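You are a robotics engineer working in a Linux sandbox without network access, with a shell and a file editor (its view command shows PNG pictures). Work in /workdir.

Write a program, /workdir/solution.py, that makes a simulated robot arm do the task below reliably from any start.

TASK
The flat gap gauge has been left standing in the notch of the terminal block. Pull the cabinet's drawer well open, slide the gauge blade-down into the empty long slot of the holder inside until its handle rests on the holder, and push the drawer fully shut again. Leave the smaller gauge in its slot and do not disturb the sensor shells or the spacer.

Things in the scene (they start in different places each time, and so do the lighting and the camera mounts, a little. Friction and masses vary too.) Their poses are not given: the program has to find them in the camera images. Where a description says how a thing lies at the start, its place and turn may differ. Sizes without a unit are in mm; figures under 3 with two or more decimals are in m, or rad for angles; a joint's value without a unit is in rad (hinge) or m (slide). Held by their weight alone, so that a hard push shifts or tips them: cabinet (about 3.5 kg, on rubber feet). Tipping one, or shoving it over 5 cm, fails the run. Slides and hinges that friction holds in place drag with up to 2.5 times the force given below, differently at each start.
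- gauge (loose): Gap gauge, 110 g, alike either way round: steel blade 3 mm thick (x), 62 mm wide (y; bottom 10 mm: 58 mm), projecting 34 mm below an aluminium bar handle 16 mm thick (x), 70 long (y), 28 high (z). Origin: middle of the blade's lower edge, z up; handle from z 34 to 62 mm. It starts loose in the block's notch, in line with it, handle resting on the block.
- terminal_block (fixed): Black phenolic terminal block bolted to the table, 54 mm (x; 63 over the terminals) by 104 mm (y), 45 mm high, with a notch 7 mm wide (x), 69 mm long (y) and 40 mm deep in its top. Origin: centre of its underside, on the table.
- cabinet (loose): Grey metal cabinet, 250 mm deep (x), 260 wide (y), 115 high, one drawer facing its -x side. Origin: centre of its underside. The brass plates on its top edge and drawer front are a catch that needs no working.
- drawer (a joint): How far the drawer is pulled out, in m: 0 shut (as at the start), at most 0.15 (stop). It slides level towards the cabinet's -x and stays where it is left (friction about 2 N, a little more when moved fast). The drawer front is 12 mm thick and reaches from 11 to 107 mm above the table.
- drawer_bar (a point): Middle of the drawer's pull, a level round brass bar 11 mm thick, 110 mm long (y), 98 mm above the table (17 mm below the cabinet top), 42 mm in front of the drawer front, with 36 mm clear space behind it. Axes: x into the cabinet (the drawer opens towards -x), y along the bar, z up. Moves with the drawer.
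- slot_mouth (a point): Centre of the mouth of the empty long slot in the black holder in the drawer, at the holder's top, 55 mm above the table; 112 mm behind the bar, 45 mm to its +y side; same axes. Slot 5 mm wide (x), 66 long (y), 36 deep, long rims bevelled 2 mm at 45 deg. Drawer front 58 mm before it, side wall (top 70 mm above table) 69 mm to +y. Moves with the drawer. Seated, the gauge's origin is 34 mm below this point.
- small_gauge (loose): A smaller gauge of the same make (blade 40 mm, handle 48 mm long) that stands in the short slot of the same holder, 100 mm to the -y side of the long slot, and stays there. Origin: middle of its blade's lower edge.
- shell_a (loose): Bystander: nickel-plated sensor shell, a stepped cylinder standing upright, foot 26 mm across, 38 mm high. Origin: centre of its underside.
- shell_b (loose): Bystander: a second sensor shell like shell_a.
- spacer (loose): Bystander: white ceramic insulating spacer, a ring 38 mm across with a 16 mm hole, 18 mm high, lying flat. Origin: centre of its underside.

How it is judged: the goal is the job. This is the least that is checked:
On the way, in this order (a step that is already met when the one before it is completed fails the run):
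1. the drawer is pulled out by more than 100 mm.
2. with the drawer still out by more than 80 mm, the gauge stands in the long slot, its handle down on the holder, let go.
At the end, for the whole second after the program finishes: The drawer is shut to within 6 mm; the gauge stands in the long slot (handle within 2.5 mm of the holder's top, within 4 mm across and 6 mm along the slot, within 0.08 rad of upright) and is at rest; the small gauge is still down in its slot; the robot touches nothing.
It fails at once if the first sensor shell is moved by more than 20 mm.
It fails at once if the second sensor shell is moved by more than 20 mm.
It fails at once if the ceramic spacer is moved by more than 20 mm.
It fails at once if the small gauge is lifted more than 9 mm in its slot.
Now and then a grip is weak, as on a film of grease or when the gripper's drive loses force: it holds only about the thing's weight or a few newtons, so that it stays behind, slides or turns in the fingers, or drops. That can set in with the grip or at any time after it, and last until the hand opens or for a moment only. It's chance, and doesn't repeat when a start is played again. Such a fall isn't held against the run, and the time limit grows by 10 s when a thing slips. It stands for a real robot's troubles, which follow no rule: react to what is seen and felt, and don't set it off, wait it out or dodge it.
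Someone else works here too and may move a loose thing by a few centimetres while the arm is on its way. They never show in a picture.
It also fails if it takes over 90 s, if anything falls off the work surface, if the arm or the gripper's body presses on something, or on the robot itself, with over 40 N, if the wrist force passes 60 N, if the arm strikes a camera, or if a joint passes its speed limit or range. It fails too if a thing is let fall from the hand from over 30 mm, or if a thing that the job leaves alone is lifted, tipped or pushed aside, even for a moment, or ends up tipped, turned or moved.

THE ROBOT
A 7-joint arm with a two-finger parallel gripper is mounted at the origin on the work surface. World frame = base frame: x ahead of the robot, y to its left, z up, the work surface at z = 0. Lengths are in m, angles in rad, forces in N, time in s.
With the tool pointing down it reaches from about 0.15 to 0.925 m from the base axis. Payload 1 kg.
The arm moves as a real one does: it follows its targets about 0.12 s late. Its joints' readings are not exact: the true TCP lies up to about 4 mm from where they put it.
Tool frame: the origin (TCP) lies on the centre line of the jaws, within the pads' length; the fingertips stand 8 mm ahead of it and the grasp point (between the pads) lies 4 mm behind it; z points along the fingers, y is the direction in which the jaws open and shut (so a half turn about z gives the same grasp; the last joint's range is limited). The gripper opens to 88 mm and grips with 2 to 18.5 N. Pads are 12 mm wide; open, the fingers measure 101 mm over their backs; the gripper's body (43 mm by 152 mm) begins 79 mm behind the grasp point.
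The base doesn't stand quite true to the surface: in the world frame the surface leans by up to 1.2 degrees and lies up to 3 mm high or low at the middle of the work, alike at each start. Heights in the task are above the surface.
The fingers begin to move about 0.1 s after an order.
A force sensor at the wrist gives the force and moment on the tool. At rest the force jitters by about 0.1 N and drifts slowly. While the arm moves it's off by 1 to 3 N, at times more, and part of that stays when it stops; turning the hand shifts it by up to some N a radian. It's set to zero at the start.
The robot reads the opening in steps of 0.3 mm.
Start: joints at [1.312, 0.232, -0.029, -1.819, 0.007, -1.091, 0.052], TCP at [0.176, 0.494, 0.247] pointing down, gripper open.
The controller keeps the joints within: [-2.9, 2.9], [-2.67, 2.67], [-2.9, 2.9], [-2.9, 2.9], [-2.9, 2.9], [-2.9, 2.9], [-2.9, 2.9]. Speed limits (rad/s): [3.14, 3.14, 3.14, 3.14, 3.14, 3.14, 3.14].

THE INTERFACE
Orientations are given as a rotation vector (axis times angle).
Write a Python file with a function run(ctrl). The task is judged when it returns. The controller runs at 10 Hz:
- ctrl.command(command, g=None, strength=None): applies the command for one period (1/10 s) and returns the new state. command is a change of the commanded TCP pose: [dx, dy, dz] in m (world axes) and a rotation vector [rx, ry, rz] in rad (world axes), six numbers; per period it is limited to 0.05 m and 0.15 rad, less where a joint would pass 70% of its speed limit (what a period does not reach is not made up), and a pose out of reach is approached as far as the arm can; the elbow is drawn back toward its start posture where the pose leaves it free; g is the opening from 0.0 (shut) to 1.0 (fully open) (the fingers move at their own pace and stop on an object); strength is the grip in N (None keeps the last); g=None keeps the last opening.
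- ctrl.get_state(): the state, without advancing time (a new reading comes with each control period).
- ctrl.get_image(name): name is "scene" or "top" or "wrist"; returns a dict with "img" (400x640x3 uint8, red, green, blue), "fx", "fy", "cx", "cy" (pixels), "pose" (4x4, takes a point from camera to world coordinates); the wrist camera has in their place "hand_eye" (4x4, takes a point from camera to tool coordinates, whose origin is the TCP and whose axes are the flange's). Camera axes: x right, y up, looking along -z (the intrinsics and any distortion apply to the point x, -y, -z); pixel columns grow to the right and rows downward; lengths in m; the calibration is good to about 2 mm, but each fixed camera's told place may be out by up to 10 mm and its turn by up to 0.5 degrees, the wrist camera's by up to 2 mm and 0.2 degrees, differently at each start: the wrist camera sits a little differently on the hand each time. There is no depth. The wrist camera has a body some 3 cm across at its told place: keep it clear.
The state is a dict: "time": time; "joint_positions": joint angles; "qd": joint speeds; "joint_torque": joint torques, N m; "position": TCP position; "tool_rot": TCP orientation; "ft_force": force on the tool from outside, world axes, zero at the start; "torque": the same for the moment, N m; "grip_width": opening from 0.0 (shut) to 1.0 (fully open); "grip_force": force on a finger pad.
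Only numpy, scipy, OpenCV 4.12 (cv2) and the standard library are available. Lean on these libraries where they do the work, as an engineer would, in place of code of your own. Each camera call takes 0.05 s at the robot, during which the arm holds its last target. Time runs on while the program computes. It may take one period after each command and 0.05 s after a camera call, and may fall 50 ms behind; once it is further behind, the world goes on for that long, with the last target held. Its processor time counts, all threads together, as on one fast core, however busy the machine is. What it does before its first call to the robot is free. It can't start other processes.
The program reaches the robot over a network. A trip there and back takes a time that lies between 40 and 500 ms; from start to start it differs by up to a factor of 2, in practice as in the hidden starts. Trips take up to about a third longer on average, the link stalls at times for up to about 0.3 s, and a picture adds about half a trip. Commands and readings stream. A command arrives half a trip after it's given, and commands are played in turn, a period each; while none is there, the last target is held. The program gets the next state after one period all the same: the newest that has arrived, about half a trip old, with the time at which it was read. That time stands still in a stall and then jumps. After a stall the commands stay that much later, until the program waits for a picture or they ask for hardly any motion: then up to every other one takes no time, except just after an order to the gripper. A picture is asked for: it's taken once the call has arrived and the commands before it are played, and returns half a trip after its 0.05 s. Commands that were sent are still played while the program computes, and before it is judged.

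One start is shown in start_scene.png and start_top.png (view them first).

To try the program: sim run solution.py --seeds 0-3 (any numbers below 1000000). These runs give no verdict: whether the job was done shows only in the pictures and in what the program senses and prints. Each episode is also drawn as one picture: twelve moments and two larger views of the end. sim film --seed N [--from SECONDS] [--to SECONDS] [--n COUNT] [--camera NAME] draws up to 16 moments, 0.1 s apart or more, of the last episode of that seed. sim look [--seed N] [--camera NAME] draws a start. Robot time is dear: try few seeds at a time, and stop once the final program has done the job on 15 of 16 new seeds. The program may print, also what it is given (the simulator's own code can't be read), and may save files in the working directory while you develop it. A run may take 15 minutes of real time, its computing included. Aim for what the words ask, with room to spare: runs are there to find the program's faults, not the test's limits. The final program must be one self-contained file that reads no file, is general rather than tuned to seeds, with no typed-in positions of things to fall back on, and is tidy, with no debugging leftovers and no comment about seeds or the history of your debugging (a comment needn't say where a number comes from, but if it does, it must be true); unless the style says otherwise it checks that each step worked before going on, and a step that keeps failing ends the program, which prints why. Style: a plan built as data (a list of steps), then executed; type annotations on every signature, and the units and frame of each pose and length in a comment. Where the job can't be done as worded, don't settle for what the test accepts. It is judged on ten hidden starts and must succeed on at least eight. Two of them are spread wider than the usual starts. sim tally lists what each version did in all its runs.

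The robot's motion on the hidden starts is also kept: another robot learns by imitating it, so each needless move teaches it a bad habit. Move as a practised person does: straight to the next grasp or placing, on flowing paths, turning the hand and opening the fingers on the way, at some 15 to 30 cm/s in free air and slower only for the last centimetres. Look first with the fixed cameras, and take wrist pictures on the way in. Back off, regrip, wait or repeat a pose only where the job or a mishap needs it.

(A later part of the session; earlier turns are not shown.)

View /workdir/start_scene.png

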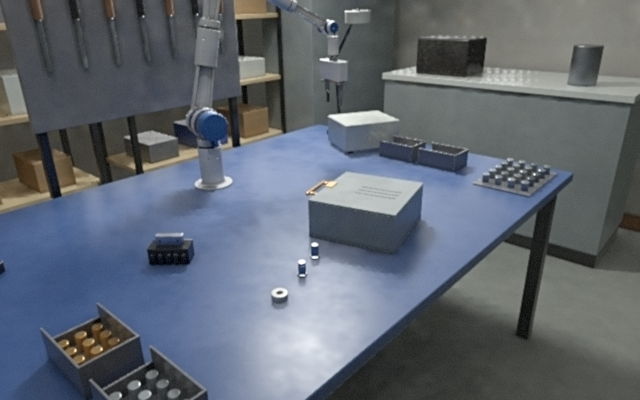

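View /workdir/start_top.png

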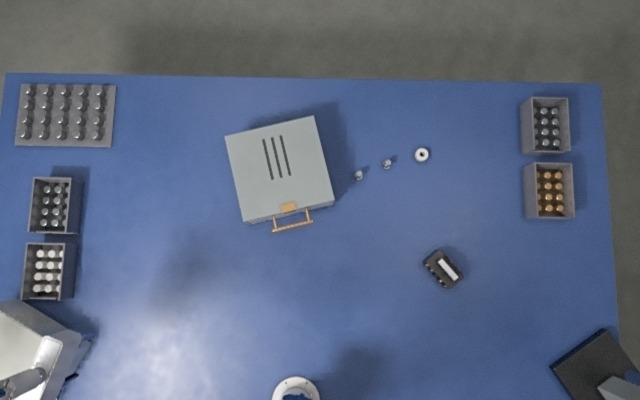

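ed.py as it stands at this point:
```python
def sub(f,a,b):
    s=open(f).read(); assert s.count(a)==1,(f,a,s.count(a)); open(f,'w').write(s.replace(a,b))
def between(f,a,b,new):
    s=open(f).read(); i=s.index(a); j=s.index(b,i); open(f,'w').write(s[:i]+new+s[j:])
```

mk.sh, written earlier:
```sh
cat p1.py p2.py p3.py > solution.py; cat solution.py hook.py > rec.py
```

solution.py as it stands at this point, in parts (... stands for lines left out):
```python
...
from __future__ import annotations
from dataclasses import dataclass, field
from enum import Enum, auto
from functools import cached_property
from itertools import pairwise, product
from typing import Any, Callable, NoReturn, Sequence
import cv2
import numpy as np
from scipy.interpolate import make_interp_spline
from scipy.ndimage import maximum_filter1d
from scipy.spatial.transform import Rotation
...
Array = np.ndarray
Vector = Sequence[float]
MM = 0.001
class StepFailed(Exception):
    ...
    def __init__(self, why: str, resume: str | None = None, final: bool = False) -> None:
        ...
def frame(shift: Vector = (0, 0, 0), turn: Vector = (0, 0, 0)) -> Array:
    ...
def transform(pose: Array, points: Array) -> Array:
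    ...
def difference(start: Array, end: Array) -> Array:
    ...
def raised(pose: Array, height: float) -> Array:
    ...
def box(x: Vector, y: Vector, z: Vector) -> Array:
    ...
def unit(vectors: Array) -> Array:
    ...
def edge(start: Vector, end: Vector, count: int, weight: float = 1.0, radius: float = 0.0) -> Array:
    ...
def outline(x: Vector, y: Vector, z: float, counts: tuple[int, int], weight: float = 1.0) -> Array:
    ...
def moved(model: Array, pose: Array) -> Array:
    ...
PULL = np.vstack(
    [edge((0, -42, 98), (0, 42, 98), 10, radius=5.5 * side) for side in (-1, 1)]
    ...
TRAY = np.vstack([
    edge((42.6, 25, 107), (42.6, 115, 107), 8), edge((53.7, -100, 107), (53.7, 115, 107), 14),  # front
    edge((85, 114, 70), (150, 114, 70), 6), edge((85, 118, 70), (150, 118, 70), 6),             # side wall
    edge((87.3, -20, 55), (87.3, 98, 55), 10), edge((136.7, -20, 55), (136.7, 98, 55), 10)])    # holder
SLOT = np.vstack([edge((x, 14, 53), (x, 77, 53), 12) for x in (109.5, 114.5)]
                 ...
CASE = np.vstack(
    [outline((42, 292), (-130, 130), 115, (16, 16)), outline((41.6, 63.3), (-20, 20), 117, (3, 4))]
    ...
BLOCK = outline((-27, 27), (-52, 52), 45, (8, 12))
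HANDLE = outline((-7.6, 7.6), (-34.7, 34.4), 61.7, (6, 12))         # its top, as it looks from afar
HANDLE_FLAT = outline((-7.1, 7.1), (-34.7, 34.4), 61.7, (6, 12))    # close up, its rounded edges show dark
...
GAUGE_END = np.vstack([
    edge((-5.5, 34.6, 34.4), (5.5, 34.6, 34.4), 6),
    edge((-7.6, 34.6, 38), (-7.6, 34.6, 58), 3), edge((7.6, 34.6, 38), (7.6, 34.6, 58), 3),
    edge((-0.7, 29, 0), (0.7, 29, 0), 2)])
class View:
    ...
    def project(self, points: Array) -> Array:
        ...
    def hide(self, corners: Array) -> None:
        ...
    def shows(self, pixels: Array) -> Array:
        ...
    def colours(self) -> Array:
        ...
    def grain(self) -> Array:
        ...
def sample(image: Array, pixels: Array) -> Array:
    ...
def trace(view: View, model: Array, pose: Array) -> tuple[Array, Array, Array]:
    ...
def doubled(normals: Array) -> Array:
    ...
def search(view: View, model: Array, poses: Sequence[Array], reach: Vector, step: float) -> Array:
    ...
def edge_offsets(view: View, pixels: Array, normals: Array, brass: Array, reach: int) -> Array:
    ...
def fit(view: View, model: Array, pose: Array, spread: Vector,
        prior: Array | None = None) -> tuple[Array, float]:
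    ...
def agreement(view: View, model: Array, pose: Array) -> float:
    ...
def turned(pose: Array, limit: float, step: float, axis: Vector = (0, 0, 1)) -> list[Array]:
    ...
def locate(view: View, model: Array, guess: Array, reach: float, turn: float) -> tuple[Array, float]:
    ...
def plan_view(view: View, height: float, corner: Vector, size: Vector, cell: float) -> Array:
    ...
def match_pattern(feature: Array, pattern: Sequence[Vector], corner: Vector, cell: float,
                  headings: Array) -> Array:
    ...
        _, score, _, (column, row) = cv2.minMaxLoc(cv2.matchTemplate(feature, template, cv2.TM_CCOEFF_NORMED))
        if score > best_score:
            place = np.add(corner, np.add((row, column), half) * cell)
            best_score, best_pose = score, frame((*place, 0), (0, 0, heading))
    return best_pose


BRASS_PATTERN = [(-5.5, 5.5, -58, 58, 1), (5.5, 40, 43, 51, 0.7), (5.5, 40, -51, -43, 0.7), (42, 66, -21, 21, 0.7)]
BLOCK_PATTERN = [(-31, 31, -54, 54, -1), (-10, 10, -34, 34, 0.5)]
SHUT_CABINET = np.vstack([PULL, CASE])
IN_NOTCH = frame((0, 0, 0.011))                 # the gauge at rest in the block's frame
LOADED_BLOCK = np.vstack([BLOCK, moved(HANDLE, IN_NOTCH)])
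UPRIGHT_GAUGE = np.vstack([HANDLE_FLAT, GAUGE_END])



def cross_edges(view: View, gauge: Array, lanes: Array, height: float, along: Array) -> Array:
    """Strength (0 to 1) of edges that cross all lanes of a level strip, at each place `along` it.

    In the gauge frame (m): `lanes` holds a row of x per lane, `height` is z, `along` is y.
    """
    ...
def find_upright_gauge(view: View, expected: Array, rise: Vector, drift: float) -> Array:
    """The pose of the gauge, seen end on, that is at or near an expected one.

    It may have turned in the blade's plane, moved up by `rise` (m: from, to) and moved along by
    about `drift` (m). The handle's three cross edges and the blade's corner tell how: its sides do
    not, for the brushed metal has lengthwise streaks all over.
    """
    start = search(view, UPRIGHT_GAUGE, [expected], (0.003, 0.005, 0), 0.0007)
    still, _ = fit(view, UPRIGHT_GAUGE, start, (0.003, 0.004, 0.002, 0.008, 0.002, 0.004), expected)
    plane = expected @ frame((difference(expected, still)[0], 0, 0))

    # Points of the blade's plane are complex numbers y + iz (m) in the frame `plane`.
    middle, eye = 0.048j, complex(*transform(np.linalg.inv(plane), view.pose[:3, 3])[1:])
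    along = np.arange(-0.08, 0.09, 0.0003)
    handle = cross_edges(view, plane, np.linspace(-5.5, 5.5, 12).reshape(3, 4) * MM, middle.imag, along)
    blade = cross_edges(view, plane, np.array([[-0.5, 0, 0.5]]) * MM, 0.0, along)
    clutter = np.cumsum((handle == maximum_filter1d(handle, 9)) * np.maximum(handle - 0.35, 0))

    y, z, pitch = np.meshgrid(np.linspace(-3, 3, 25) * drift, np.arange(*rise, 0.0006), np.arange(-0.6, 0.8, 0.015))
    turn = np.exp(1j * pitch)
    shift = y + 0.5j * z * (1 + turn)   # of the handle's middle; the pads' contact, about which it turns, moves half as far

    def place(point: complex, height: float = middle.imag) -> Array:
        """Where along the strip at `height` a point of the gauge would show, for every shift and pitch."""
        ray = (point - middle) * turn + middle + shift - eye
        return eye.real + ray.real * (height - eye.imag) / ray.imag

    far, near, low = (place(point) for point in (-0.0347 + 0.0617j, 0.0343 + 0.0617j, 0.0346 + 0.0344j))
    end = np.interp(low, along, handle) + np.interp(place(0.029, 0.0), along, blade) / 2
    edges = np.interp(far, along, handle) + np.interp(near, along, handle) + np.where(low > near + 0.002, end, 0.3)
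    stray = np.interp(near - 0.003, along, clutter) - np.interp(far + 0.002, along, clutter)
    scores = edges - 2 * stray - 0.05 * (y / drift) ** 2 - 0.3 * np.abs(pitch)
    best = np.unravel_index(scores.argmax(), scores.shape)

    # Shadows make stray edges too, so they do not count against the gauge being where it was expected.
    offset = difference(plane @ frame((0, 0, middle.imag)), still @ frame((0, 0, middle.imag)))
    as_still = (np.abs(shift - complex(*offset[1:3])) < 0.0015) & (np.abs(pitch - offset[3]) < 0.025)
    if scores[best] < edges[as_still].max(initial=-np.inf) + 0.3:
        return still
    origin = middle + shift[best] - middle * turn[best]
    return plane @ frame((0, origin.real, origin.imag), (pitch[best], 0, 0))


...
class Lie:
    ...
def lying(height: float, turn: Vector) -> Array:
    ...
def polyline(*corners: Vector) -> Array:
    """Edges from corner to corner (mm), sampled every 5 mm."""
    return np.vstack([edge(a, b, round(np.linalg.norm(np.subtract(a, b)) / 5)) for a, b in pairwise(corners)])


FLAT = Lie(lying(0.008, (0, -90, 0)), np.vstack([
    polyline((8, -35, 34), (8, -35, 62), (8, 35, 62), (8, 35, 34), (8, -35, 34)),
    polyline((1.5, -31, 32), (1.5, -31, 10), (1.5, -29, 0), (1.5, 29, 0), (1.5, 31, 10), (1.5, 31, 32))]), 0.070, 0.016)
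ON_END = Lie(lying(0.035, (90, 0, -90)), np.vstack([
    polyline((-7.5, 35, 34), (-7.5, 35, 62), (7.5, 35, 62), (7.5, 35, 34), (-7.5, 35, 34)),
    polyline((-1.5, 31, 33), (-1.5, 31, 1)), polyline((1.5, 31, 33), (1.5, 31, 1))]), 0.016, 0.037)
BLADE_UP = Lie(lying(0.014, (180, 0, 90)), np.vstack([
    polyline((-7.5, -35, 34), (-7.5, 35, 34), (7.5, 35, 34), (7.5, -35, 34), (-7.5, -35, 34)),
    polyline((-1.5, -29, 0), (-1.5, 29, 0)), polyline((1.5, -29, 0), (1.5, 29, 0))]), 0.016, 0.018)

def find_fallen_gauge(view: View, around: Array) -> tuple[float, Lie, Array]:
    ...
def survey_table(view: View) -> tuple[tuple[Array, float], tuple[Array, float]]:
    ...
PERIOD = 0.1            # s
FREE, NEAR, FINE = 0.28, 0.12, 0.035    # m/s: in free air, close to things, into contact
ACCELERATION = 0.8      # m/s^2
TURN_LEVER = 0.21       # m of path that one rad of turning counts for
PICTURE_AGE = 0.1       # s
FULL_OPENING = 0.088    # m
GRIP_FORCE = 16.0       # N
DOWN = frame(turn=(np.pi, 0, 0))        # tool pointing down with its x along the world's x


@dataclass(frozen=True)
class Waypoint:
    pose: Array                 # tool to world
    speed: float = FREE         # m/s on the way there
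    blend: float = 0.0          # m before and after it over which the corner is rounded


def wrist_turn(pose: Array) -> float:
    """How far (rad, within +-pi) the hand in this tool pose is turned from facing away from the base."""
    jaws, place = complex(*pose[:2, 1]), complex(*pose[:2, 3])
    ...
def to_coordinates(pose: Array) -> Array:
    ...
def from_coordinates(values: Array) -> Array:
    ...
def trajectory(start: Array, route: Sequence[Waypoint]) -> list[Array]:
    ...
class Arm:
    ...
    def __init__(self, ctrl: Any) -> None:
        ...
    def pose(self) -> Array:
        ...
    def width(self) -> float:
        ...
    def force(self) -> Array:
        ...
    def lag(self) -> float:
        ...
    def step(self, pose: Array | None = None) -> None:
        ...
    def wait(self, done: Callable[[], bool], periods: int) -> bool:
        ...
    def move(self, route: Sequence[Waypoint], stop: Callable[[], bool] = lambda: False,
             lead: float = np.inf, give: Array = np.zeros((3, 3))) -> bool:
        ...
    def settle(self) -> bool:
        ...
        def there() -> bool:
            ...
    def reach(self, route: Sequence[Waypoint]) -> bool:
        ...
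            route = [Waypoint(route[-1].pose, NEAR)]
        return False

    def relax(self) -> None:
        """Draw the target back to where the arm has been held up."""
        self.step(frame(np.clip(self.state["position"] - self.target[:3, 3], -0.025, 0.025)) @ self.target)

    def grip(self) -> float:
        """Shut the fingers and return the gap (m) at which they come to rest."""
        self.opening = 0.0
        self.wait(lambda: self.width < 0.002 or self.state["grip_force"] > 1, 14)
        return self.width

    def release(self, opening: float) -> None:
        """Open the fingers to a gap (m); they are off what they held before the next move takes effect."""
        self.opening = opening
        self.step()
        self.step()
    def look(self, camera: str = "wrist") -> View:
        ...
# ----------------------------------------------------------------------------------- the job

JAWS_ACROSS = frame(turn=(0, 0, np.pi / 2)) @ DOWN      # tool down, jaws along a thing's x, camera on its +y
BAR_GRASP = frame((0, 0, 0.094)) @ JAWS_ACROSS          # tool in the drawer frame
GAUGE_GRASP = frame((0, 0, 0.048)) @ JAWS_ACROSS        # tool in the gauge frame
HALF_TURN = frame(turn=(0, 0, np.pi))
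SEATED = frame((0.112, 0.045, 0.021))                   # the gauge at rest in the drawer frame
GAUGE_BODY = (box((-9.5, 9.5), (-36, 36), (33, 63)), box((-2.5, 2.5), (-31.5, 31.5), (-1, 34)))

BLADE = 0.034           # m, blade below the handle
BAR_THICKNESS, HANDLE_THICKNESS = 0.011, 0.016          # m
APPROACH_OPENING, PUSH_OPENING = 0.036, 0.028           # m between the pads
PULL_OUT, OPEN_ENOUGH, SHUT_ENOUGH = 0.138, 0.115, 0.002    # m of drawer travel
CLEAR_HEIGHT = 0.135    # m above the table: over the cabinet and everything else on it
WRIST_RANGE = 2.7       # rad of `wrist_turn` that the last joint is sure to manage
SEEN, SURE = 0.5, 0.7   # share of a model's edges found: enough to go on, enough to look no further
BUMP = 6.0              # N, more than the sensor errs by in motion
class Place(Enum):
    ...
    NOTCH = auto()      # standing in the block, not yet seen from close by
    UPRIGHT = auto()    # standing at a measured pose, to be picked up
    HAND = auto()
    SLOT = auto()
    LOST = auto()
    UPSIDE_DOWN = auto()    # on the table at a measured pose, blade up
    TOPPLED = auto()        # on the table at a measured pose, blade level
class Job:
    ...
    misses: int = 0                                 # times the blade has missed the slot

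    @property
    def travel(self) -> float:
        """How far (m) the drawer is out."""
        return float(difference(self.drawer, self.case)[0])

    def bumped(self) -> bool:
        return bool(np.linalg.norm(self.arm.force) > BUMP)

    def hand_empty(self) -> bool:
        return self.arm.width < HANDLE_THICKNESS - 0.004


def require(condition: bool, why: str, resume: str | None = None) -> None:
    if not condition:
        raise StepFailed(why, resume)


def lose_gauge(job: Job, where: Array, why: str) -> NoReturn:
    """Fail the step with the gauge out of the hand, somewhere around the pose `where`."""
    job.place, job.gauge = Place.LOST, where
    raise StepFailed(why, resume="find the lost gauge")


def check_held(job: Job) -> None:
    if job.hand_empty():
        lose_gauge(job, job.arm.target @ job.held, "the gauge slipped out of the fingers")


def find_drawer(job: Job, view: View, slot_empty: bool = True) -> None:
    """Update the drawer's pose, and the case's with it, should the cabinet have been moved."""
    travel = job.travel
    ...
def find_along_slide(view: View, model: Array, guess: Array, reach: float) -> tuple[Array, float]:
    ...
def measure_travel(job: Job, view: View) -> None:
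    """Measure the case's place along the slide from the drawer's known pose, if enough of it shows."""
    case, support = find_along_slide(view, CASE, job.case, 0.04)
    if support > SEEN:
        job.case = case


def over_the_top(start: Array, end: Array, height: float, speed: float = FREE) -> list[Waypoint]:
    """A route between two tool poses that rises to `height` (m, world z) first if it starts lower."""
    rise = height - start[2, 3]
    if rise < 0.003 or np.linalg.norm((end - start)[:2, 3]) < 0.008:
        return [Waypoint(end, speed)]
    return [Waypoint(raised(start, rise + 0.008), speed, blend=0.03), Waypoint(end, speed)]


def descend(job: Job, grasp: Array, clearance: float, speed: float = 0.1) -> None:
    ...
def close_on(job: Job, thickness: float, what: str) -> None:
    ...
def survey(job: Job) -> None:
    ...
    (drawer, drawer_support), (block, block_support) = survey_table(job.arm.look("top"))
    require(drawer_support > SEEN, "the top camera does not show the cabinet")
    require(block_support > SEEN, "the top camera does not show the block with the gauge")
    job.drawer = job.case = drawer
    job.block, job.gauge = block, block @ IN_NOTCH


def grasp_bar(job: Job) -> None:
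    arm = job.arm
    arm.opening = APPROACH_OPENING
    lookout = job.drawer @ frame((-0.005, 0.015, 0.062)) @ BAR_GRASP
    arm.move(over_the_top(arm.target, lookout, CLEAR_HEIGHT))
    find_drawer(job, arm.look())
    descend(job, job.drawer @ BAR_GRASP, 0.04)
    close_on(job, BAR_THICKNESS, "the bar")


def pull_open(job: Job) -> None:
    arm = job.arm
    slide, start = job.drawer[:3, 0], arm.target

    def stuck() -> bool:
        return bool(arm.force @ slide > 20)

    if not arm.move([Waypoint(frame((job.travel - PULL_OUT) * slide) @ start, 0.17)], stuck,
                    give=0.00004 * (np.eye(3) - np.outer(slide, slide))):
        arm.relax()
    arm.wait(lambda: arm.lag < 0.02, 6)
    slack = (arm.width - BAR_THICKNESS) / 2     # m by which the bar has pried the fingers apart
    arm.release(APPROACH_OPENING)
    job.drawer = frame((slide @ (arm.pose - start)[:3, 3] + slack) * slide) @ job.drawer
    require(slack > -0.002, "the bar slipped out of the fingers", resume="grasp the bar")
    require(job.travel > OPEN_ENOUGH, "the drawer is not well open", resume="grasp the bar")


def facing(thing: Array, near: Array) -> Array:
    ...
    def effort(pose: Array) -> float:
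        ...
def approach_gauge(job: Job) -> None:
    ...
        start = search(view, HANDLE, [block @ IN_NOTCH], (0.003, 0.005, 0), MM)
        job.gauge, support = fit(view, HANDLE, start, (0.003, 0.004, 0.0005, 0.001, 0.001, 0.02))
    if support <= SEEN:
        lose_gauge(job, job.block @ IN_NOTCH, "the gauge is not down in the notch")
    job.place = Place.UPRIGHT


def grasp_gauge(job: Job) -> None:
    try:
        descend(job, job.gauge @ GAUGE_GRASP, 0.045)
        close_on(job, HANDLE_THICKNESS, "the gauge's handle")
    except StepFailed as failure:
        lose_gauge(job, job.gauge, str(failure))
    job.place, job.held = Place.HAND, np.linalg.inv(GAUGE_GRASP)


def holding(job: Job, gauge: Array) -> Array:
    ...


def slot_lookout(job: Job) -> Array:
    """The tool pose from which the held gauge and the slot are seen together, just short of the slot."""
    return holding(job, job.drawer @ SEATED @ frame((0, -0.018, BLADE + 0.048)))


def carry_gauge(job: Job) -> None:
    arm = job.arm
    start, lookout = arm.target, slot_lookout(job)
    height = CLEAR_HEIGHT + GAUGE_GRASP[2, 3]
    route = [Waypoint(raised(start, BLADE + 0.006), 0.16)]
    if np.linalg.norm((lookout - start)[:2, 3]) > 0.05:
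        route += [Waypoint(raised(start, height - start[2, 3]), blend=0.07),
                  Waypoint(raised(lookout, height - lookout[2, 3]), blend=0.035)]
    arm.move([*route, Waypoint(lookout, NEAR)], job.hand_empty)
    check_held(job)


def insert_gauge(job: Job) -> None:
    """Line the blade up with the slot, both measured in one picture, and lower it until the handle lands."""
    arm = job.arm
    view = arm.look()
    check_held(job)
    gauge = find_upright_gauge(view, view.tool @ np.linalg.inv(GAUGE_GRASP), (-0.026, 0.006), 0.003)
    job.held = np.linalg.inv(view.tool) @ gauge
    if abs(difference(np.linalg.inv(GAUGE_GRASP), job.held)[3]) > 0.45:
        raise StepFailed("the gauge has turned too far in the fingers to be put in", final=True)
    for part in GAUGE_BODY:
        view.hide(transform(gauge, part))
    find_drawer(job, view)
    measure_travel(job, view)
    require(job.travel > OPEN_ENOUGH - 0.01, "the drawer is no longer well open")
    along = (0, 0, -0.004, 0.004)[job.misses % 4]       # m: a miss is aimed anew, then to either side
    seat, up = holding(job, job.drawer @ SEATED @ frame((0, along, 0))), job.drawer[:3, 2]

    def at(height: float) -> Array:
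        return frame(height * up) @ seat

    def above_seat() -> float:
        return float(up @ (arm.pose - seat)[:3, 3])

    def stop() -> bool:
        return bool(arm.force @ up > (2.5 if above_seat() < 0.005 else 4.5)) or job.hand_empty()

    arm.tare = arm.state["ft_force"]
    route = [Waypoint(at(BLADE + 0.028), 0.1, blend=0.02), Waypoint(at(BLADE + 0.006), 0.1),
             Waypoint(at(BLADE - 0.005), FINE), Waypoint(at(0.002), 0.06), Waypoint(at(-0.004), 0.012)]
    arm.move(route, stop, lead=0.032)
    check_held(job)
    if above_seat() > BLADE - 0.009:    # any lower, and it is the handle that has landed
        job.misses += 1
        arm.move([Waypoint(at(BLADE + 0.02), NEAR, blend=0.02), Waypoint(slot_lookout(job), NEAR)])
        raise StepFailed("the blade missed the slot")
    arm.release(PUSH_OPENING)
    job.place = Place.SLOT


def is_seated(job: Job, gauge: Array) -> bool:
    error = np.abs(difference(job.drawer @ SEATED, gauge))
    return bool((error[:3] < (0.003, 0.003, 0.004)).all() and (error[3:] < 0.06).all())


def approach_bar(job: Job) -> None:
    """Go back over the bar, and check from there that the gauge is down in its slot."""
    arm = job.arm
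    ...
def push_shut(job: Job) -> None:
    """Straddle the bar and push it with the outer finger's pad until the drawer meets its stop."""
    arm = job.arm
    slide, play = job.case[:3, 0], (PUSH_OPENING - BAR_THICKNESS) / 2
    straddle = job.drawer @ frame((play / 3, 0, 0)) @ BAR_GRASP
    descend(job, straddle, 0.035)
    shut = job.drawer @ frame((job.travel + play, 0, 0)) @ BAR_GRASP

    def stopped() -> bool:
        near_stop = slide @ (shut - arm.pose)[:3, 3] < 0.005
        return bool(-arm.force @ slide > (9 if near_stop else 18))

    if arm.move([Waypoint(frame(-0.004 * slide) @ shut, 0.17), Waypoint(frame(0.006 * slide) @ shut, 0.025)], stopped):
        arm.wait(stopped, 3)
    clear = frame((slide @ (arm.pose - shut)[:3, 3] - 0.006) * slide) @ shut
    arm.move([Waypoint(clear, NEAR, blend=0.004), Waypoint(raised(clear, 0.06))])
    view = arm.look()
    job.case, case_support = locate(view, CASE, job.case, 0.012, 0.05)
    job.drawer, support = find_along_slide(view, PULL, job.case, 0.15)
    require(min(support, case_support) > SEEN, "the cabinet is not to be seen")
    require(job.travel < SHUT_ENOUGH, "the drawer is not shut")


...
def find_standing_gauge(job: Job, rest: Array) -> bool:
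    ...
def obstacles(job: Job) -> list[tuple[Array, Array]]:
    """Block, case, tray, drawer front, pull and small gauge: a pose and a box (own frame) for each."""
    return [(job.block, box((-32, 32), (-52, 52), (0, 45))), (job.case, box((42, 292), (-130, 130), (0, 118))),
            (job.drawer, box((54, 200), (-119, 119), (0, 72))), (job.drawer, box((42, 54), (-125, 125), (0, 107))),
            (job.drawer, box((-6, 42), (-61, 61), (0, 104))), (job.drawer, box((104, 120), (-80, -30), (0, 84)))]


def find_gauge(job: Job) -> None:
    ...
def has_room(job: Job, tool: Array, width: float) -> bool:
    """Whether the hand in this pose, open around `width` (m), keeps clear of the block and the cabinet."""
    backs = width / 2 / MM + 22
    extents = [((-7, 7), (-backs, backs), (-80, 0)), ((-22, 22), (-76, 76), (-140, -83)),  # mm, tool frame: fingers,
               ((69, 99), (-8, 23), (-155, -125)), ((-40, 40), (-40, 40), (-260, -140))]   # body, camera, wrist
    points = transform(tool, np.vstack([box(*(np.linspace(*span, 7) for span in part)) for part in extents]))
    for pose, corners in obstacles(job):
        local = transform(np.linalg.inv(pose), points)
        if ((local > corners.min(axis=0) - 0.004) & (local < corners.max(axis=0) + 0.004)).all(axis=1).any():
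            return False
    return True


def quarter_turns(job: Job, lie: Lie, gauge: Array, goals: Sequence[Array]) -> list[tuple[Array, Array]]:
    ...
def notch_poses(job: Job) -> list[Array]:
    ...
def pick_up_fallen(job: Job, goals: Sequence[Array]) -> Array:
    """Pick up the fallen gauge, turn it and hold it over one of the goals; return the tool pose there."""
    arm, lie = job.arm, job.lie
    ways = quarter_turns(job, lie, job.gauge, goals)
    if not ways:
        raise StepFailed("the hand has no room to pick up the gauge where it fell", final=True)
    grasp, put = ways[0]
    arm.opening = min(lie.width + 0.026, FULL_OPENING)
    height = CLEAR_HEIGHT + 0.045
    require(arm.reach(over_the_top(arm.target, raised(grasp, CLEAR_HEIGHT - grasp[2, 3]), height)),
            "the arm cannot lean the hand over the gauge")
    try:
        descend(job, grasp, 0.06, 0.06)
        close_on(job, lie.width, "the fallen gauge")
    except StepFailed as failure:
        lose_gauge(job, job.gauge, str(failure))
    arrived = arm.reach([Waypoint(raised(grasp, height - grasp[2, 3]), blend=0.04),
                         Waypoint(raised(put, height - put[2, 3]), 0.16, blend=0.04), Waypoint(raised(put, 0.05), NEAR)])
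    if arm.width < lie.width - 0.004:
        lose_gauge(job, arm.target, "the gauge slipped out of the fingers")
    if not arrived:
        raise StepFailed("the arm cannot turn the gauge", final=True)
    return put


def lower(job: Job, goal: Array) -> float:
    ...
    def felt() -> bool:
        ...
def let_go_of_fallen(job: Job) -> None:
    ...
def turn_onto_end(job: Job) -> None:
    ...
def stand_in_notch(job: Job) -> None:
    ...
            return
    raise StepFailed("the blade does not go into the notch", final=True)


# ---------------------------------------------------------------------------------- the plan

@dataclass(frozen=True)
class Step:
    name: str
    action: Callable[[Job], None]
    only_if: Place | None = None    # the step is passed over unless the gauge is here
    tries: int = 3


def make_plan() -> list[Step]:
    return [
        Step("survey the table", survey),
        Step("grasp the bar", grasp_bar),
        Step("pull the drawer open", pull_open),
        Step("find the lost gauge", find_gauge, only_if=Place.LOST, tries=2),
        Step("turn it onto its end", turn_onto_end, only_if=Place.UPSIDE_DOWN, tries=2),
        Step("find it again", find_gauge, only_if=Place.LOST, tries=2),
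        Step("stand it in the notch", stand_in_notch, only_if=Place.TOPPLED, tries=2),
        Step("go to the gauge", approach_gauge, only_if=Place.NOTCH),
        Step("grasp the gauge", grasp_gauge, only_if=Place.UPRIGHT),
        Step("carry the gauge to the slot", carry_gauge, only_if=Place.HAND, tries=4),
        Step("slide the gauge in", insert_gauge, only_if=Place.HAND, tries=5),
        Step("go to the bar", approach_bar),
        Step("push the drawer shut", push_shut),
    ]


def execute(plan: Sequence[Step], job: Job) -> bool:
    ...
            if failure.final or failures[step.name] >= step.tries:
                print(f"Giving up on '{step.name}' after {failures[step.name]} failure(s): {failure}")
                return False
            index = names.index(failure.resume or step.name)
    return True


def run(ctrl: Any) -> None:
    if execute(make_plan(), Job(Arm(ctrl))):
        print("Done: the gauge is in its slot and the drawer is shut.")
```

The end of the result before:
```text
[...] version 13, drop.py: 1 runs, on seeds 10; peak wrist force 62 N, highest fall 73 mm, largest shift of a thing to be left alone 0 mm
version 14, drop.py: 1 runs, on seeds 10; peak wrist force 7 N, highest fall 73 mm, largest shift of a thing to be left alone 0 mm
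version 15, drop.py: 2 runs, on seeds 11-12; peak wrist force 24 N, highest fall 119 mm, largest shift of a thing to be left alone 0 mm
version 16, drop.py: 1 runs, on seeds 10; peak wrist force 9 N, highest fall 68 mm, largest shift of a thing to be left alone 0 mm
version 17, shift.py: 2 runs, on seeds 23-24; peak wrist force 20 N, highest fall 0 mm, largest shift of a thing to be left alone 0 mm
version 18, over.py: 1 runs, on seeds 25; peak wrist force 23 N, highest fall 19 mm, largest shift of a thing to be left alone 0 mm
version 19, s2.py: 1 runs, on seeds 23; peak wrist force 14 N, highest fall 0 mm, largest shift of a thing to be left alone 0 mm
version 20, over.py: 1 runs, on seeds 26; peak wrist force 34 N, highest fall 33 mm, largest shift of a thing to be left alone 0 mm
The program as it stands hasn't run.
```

```bash
cd /workdir && cat > tidy.py <<'EOF'
from ed import *
import glob
def s(a,b):
    fs=[f for f in ('p1.py','p2.py','p3.py') if a in open(f).read()]
    assert len(fs)==1,(a,fs); sub(fs[0],a,b)
s('''BRASS_PATTERN = [(-5.5''','''# Rectangles for `match_pattern` (mm): the pull and the catch in the drawer frame; the block in its own.
BRASS_PATTERN = [(-5.5''')
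s('''    shift = y + 0.5j * z * (1 + turn)   # of the handle's middle; the pads' contact, about which it turns, moves half as far
''','''    # How far the handle's middle has moved: it turns about the pads' contact, which moves half as far.
    shift = y + 0.5j * z * (1 + turn)
''')
s('''    polyline((1.5, -31, 32), (1.5, -31, 10), (1.5, -29, 0), (1.5, 29, 0), (1.5, 31, 10), (1.5, 31, 32))]), 0.070, 0.016)
ON_END = Lie(lying(0.035, (90, 0, -90)), np.vstack([''','''    polyline((1.5, -31, 32), (1.5, -31, 10), (1.5, -29, 0), (1.5, 29, 0), (1.5, 31, 10), (1.5, 31, 32))]),
    width=0.070, grip_height=0.016)
ON_END = Lie(lying(0.035, (90, 0, -90)), np.vstack([''')
s('''(1.5, 31, 1))]), 0.016, 0.037)''','''(1.5, 31, 1))]),
    width=0.016, grip_height=0.037)''')
s('''(1.5, 29, 0))]), 0.016, 0.018)''','''(1.5, 29, 0))]),
    width=0.016, grip_height=0.018)''')
s('''    def grip(self) -> float:
        """Shut the fingers and return the gap (m) at which they come to rest."""
        self.opening = 0.0
        self.wait(lambda: self.width < 0.002 or self.state["grip_force"] > 1, 14)
        return self.width
''','''    def grip(self) -> None:
        """Shut the fingers until they meet something or each other."""
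        self.opening = 0.0
        self.wait(lambda: self.width < 0.002 or self.state["grip_force"] > 1, 14)
''')
s('''class Waypoint:
''','''class Waypoint:
    """A pose on a route."""
''')
s('''GAUGE_BODY = (box(''','''# Handle and blade with a margin (mm, gauge frame).
GAUGE_BODY = (box(''')
s('''    def bumped(self) -> bool:
''','''    def bumped(self) -> bool:
        """Whether the hand has run into something."""
''')
s('''    def hand_empty(self) -> bool:
''','''    def hand_empty(self) -> bool:
        """Whether the fingers have shut further than the handle would let them."""
''')
s('''resume: str | None = None) -> None:
    if not condition''','''resume: str | None = None) -> None:
    """Fail the step unless the condition holds."""
    if not condition''')
s('''def check_held(job: Job) -> None:
''','''def check_held(job: Job) -> None:
    """Fail the step if the gauge has left the hand."""
''')
s('''height: float, speed: float = FREE) -> list[Waypoint]:''','''height: float) -> list[Waypoint]:''')
s('''        return [Waypoint(end, speed)]
    return [Waypoint(raised(start, rise + 0.008), speed, blend=0.03), Waypoint(end, speed)]''','''        return [Waypoint(end)]
    return [Waypoint(raised(start, rise + 0.008), blend=0.03), Waypoint(end)]''')
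s('''def grasp_bar(job: Job) -> None:
''','''def grasp_bar(job: Job) -> None:
    """Go over the bar, measure it with the wrist camera, and grip it."""
''')
s('''    lookout = job.drawer @ frame((-0.005, 0.015, 0.062)) @ BAR_GRASP
''','''    lookout = job.drawer @ frame((-0.005, 0.015, 0.062)) @ BAR_GRASP    # offset in m, drawer frame
''')
s('''def pull_open(job: Job) -> None:
    arm = job.arm
    slide, start = job.drawer[:3, 0], arm.target
''','''def pull_open(job: Job) -> None:
    """Pull the bar out along the slide, yielding sideways, and let go."""
    arm = job.arm
    slide, start = job.drawer[:3, 0], arm.target    # direction in the world; tool to world
''')
s('''def grasp_gauge(job: Job) -> None:
''','''def grasp_gauge(job: Job) -> None:
    """Grip the standing gauge across the middle of its handle."""
''')
s('''def carry_gauge(job: Job) -> None:
    arm = job.arm
    start, lookout = arm.target, slot_lookout(job)
    height = CLEAR_HEIGHT + GAUGE_GRASP[2, 3]
''','''def carry_gauge(job: Job) -> None:
    """Lift the blade straight out and swing the gauge over to the slot."""
    arm = job.arm
    start, lookout = arm.target, slot_lookout(job)  # tool to world
    height = CLEAR_HEIGHT + GAUGE_GRASP[2, 3]       # m, world z of the tool with the blade's edge clear
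''')
s('''    seat, up = holding(job, job.drawer @ SEATED @ frame((0, along, 0))), job.drawer[:3, 2]

    def at(height: float) -> Array:
        return''','''    seat = holding(job, job.drawer @ SEATED @ frame((0, along, 0)))     # tool to world
    up = job.drawer[:3, 2]                                              # direction in the world

    def at(height: float) -> Array:
        """The tool pose `height` (m) above the seat."""
        return''')
s('''    def above_seat() -> float:
''','''    def above_seat() -> float:
        """How far (m) the tool was last read to be above the seat."""
''')
s('''def is_seated(job: Job, gauge: Array) -> bool:
''','''def is_seated(job: Job, gauge: Array) -> bool:
    """Whether the gauge at this pose is down in the slot (limits in m and rad, gauge frame)."""
''')
s('''    slide, play = job.case[:3, 0], (PUSH_OPENING - BAR_THICKNESS) / 2
    straddle = job.drawer @ frame((play / 3, 0, 0)) @ BAR_GRASP
    descend(job, straddle, 0.035)
    shut = job.drawer @ frame((job.travel + play, 0, 0)) @ BAR_GRASP
''','''    slide = job.case[:3, 0]                         # direction in the world
    play = (PUSH_OPENING - BAR_THICKNESS) / 2       # m between a pad and the bar
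    descend(job, job.drawer @ frame((play / 3, 0, 0)) @ BAR_GRASP, 0.035)
    shut = job.drawer @ frame((job.travel + play, 0, 0)) @ BAR_GRASP    # tool to world
''')
s('''    if arm.move([Waypoint(frame(-0.004 * slide) @ shut, 0.17), Waypoint(frame(0.006 * slide) @ shut, 0.025)], stopped):
''','''    route = [Waypoint(frame(-0.004 * slide) @ shut, 0.17), Waypoint(frame(0.006 * slide) @ shut, 0.025)]
    if arm.move(route, stopped):
''')
s('''a pose and a box (own frame) for each.''','''for each a pose and a box in it (written in mm).''')
s('''    backs = width / 2 / MM + 22
''','''    backs = width / 2 / MM + 22     # mm from the TCP to the back of a finger
''')
s('''    height = CLEAR_HEIGHT + 0.045
''','''    height = CLEAR_HEIGHT + 0.045   # m, world z of the tool while it turns the gauge
''')
s('''                         Waypoint(raised(put, height - put[2, 3]), 0.16, blend=0.04), Waypoint(raised(put, 0.05), NEAR)])''','''                         Waypoint(raised(put, height - put[2, 3]), 0.16, blend=0.04),
                         Waypoint(raised(put, 0.05), NEAR)])''')
s('''class Step:
''','''class Step:
    """One entry of the plan; the program ends when it has failed `tries` times."""
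''')
s('''def make_plan() -> list[Step]:
''','''def make_plan() -> list[Step]:
    """The steps in order. Those for a lost or fallen gauge are passed over unless it has slipped."""
''')
s('''def run(ctrl: Any) -> None:
''','''def run(ctrl: Any) -> None:
    """Do the job on the robot behind `ctrl`."""
''')
s('''UPRIGHT_GAUGE = np.vstack([HANDLE_FLAT, GAUGE_END])

''','''UPRIGHT_GAUGE = np.vstack([HANDLE_FLAT, GAUGE_END])
''') if 'UPRIGHT_GAUGE = np.vstack([HANDLE_FLAT, GAUGE_END])\n\n' in open('p1.py').read() else None
EOF
python3 tidy.py && sh mk.sh && awk 'length>120{print FILENAME": "FNR}' solution.py; grep -n -B3 -A3 "^def cross_edges" solution.py
python3 - <<'EOF'
import ast,re
src=open('/workdir/solution.py').read(); t=ast.parse(src)
for n in ast.walk(t):
    if isinstance(n,ast.FunctionDef):
        if n.returns is None or any(a.annotation is None and a.arg!='self' for a in n.args.args): print('unannot',n.name)
        if len(re.findall(r'\b'+n.name+r'\b',src))<2: print('unused fn',n.name)
for n in t.body:
    names=[]
    if isinstance(n,(ast.Import,ast.ImportFrom)): names=[a.asname or a.name for a in n.names]
    if isinstance(n,ast.Assign): names=[x.id for tt in n.targets for x in ast.walk(tt) if isinstance(x,ast.Name)]
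    for x in names:
        if len(re.findall(r'\b'+x+r'\b',src))<2: print('unused',x)
EOF
grep -n "over_the_top(" solution.py; grep -n -i "seed\|print(" solution.py
```

```text
312-UPRIGHT_GAUGE = np.vstack([HANDLE_FLAT, GAUGE_END])
313-
314-
315:def cross_edges(view: View, gauge: Array, lanes: Array, height: float, along: Array) -> Array:
316-    """Strength (0 to 1) of edges that cross all lanes of a level strip, at each place `along` it.
317-
318-    In the gauge frame (m): `lanes` holds a row of x per lane, `height` is z, `along` is y.
unused annotations
734:def over_the_top(start: Array, end: Array, height: float) -> list[Waypoint]:
777:    arm.move(over_the_top(arm.target, lookout, CLEAR_HEIGHT))
818:    arm.move(over_the_top(arm.target, raised(block @ IN_NOTCH @ GAUGE_GRASP, 0.075), CLEAR_HEIGHT))
916:    arm.move(over_the_top(arm.target, raised(job.drawer @ BAR_GRASP, 0.05), CLEAR_HEIGHT))
955:    arm.move(over_the_top(arm.target, rest @ frame((0, 0.02, 0.09)) @ GAUGE_GRASP, CLEAR_HEIGHT))
984:    arm.reach(over_the_top(arm.target, camera @ np.linalg.inv(arm.hand_eye), CLEAR_HEIGHT))
1035:    require(arm.reach(over_the_top(arm.target, raised(grasp, CLEAR_HEIGHT - grasp[2, 3]), height)),
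1144:            print(f"{job.arm.state['time']:.1f} s, {step.name}: {failure}")
1146:                print(f"Giving up on '{step.name}' after {failures[step.name]} failure(s): {failure}")
1155:        print("Done: the gauge is in its slot and the drawer is shut.")
```

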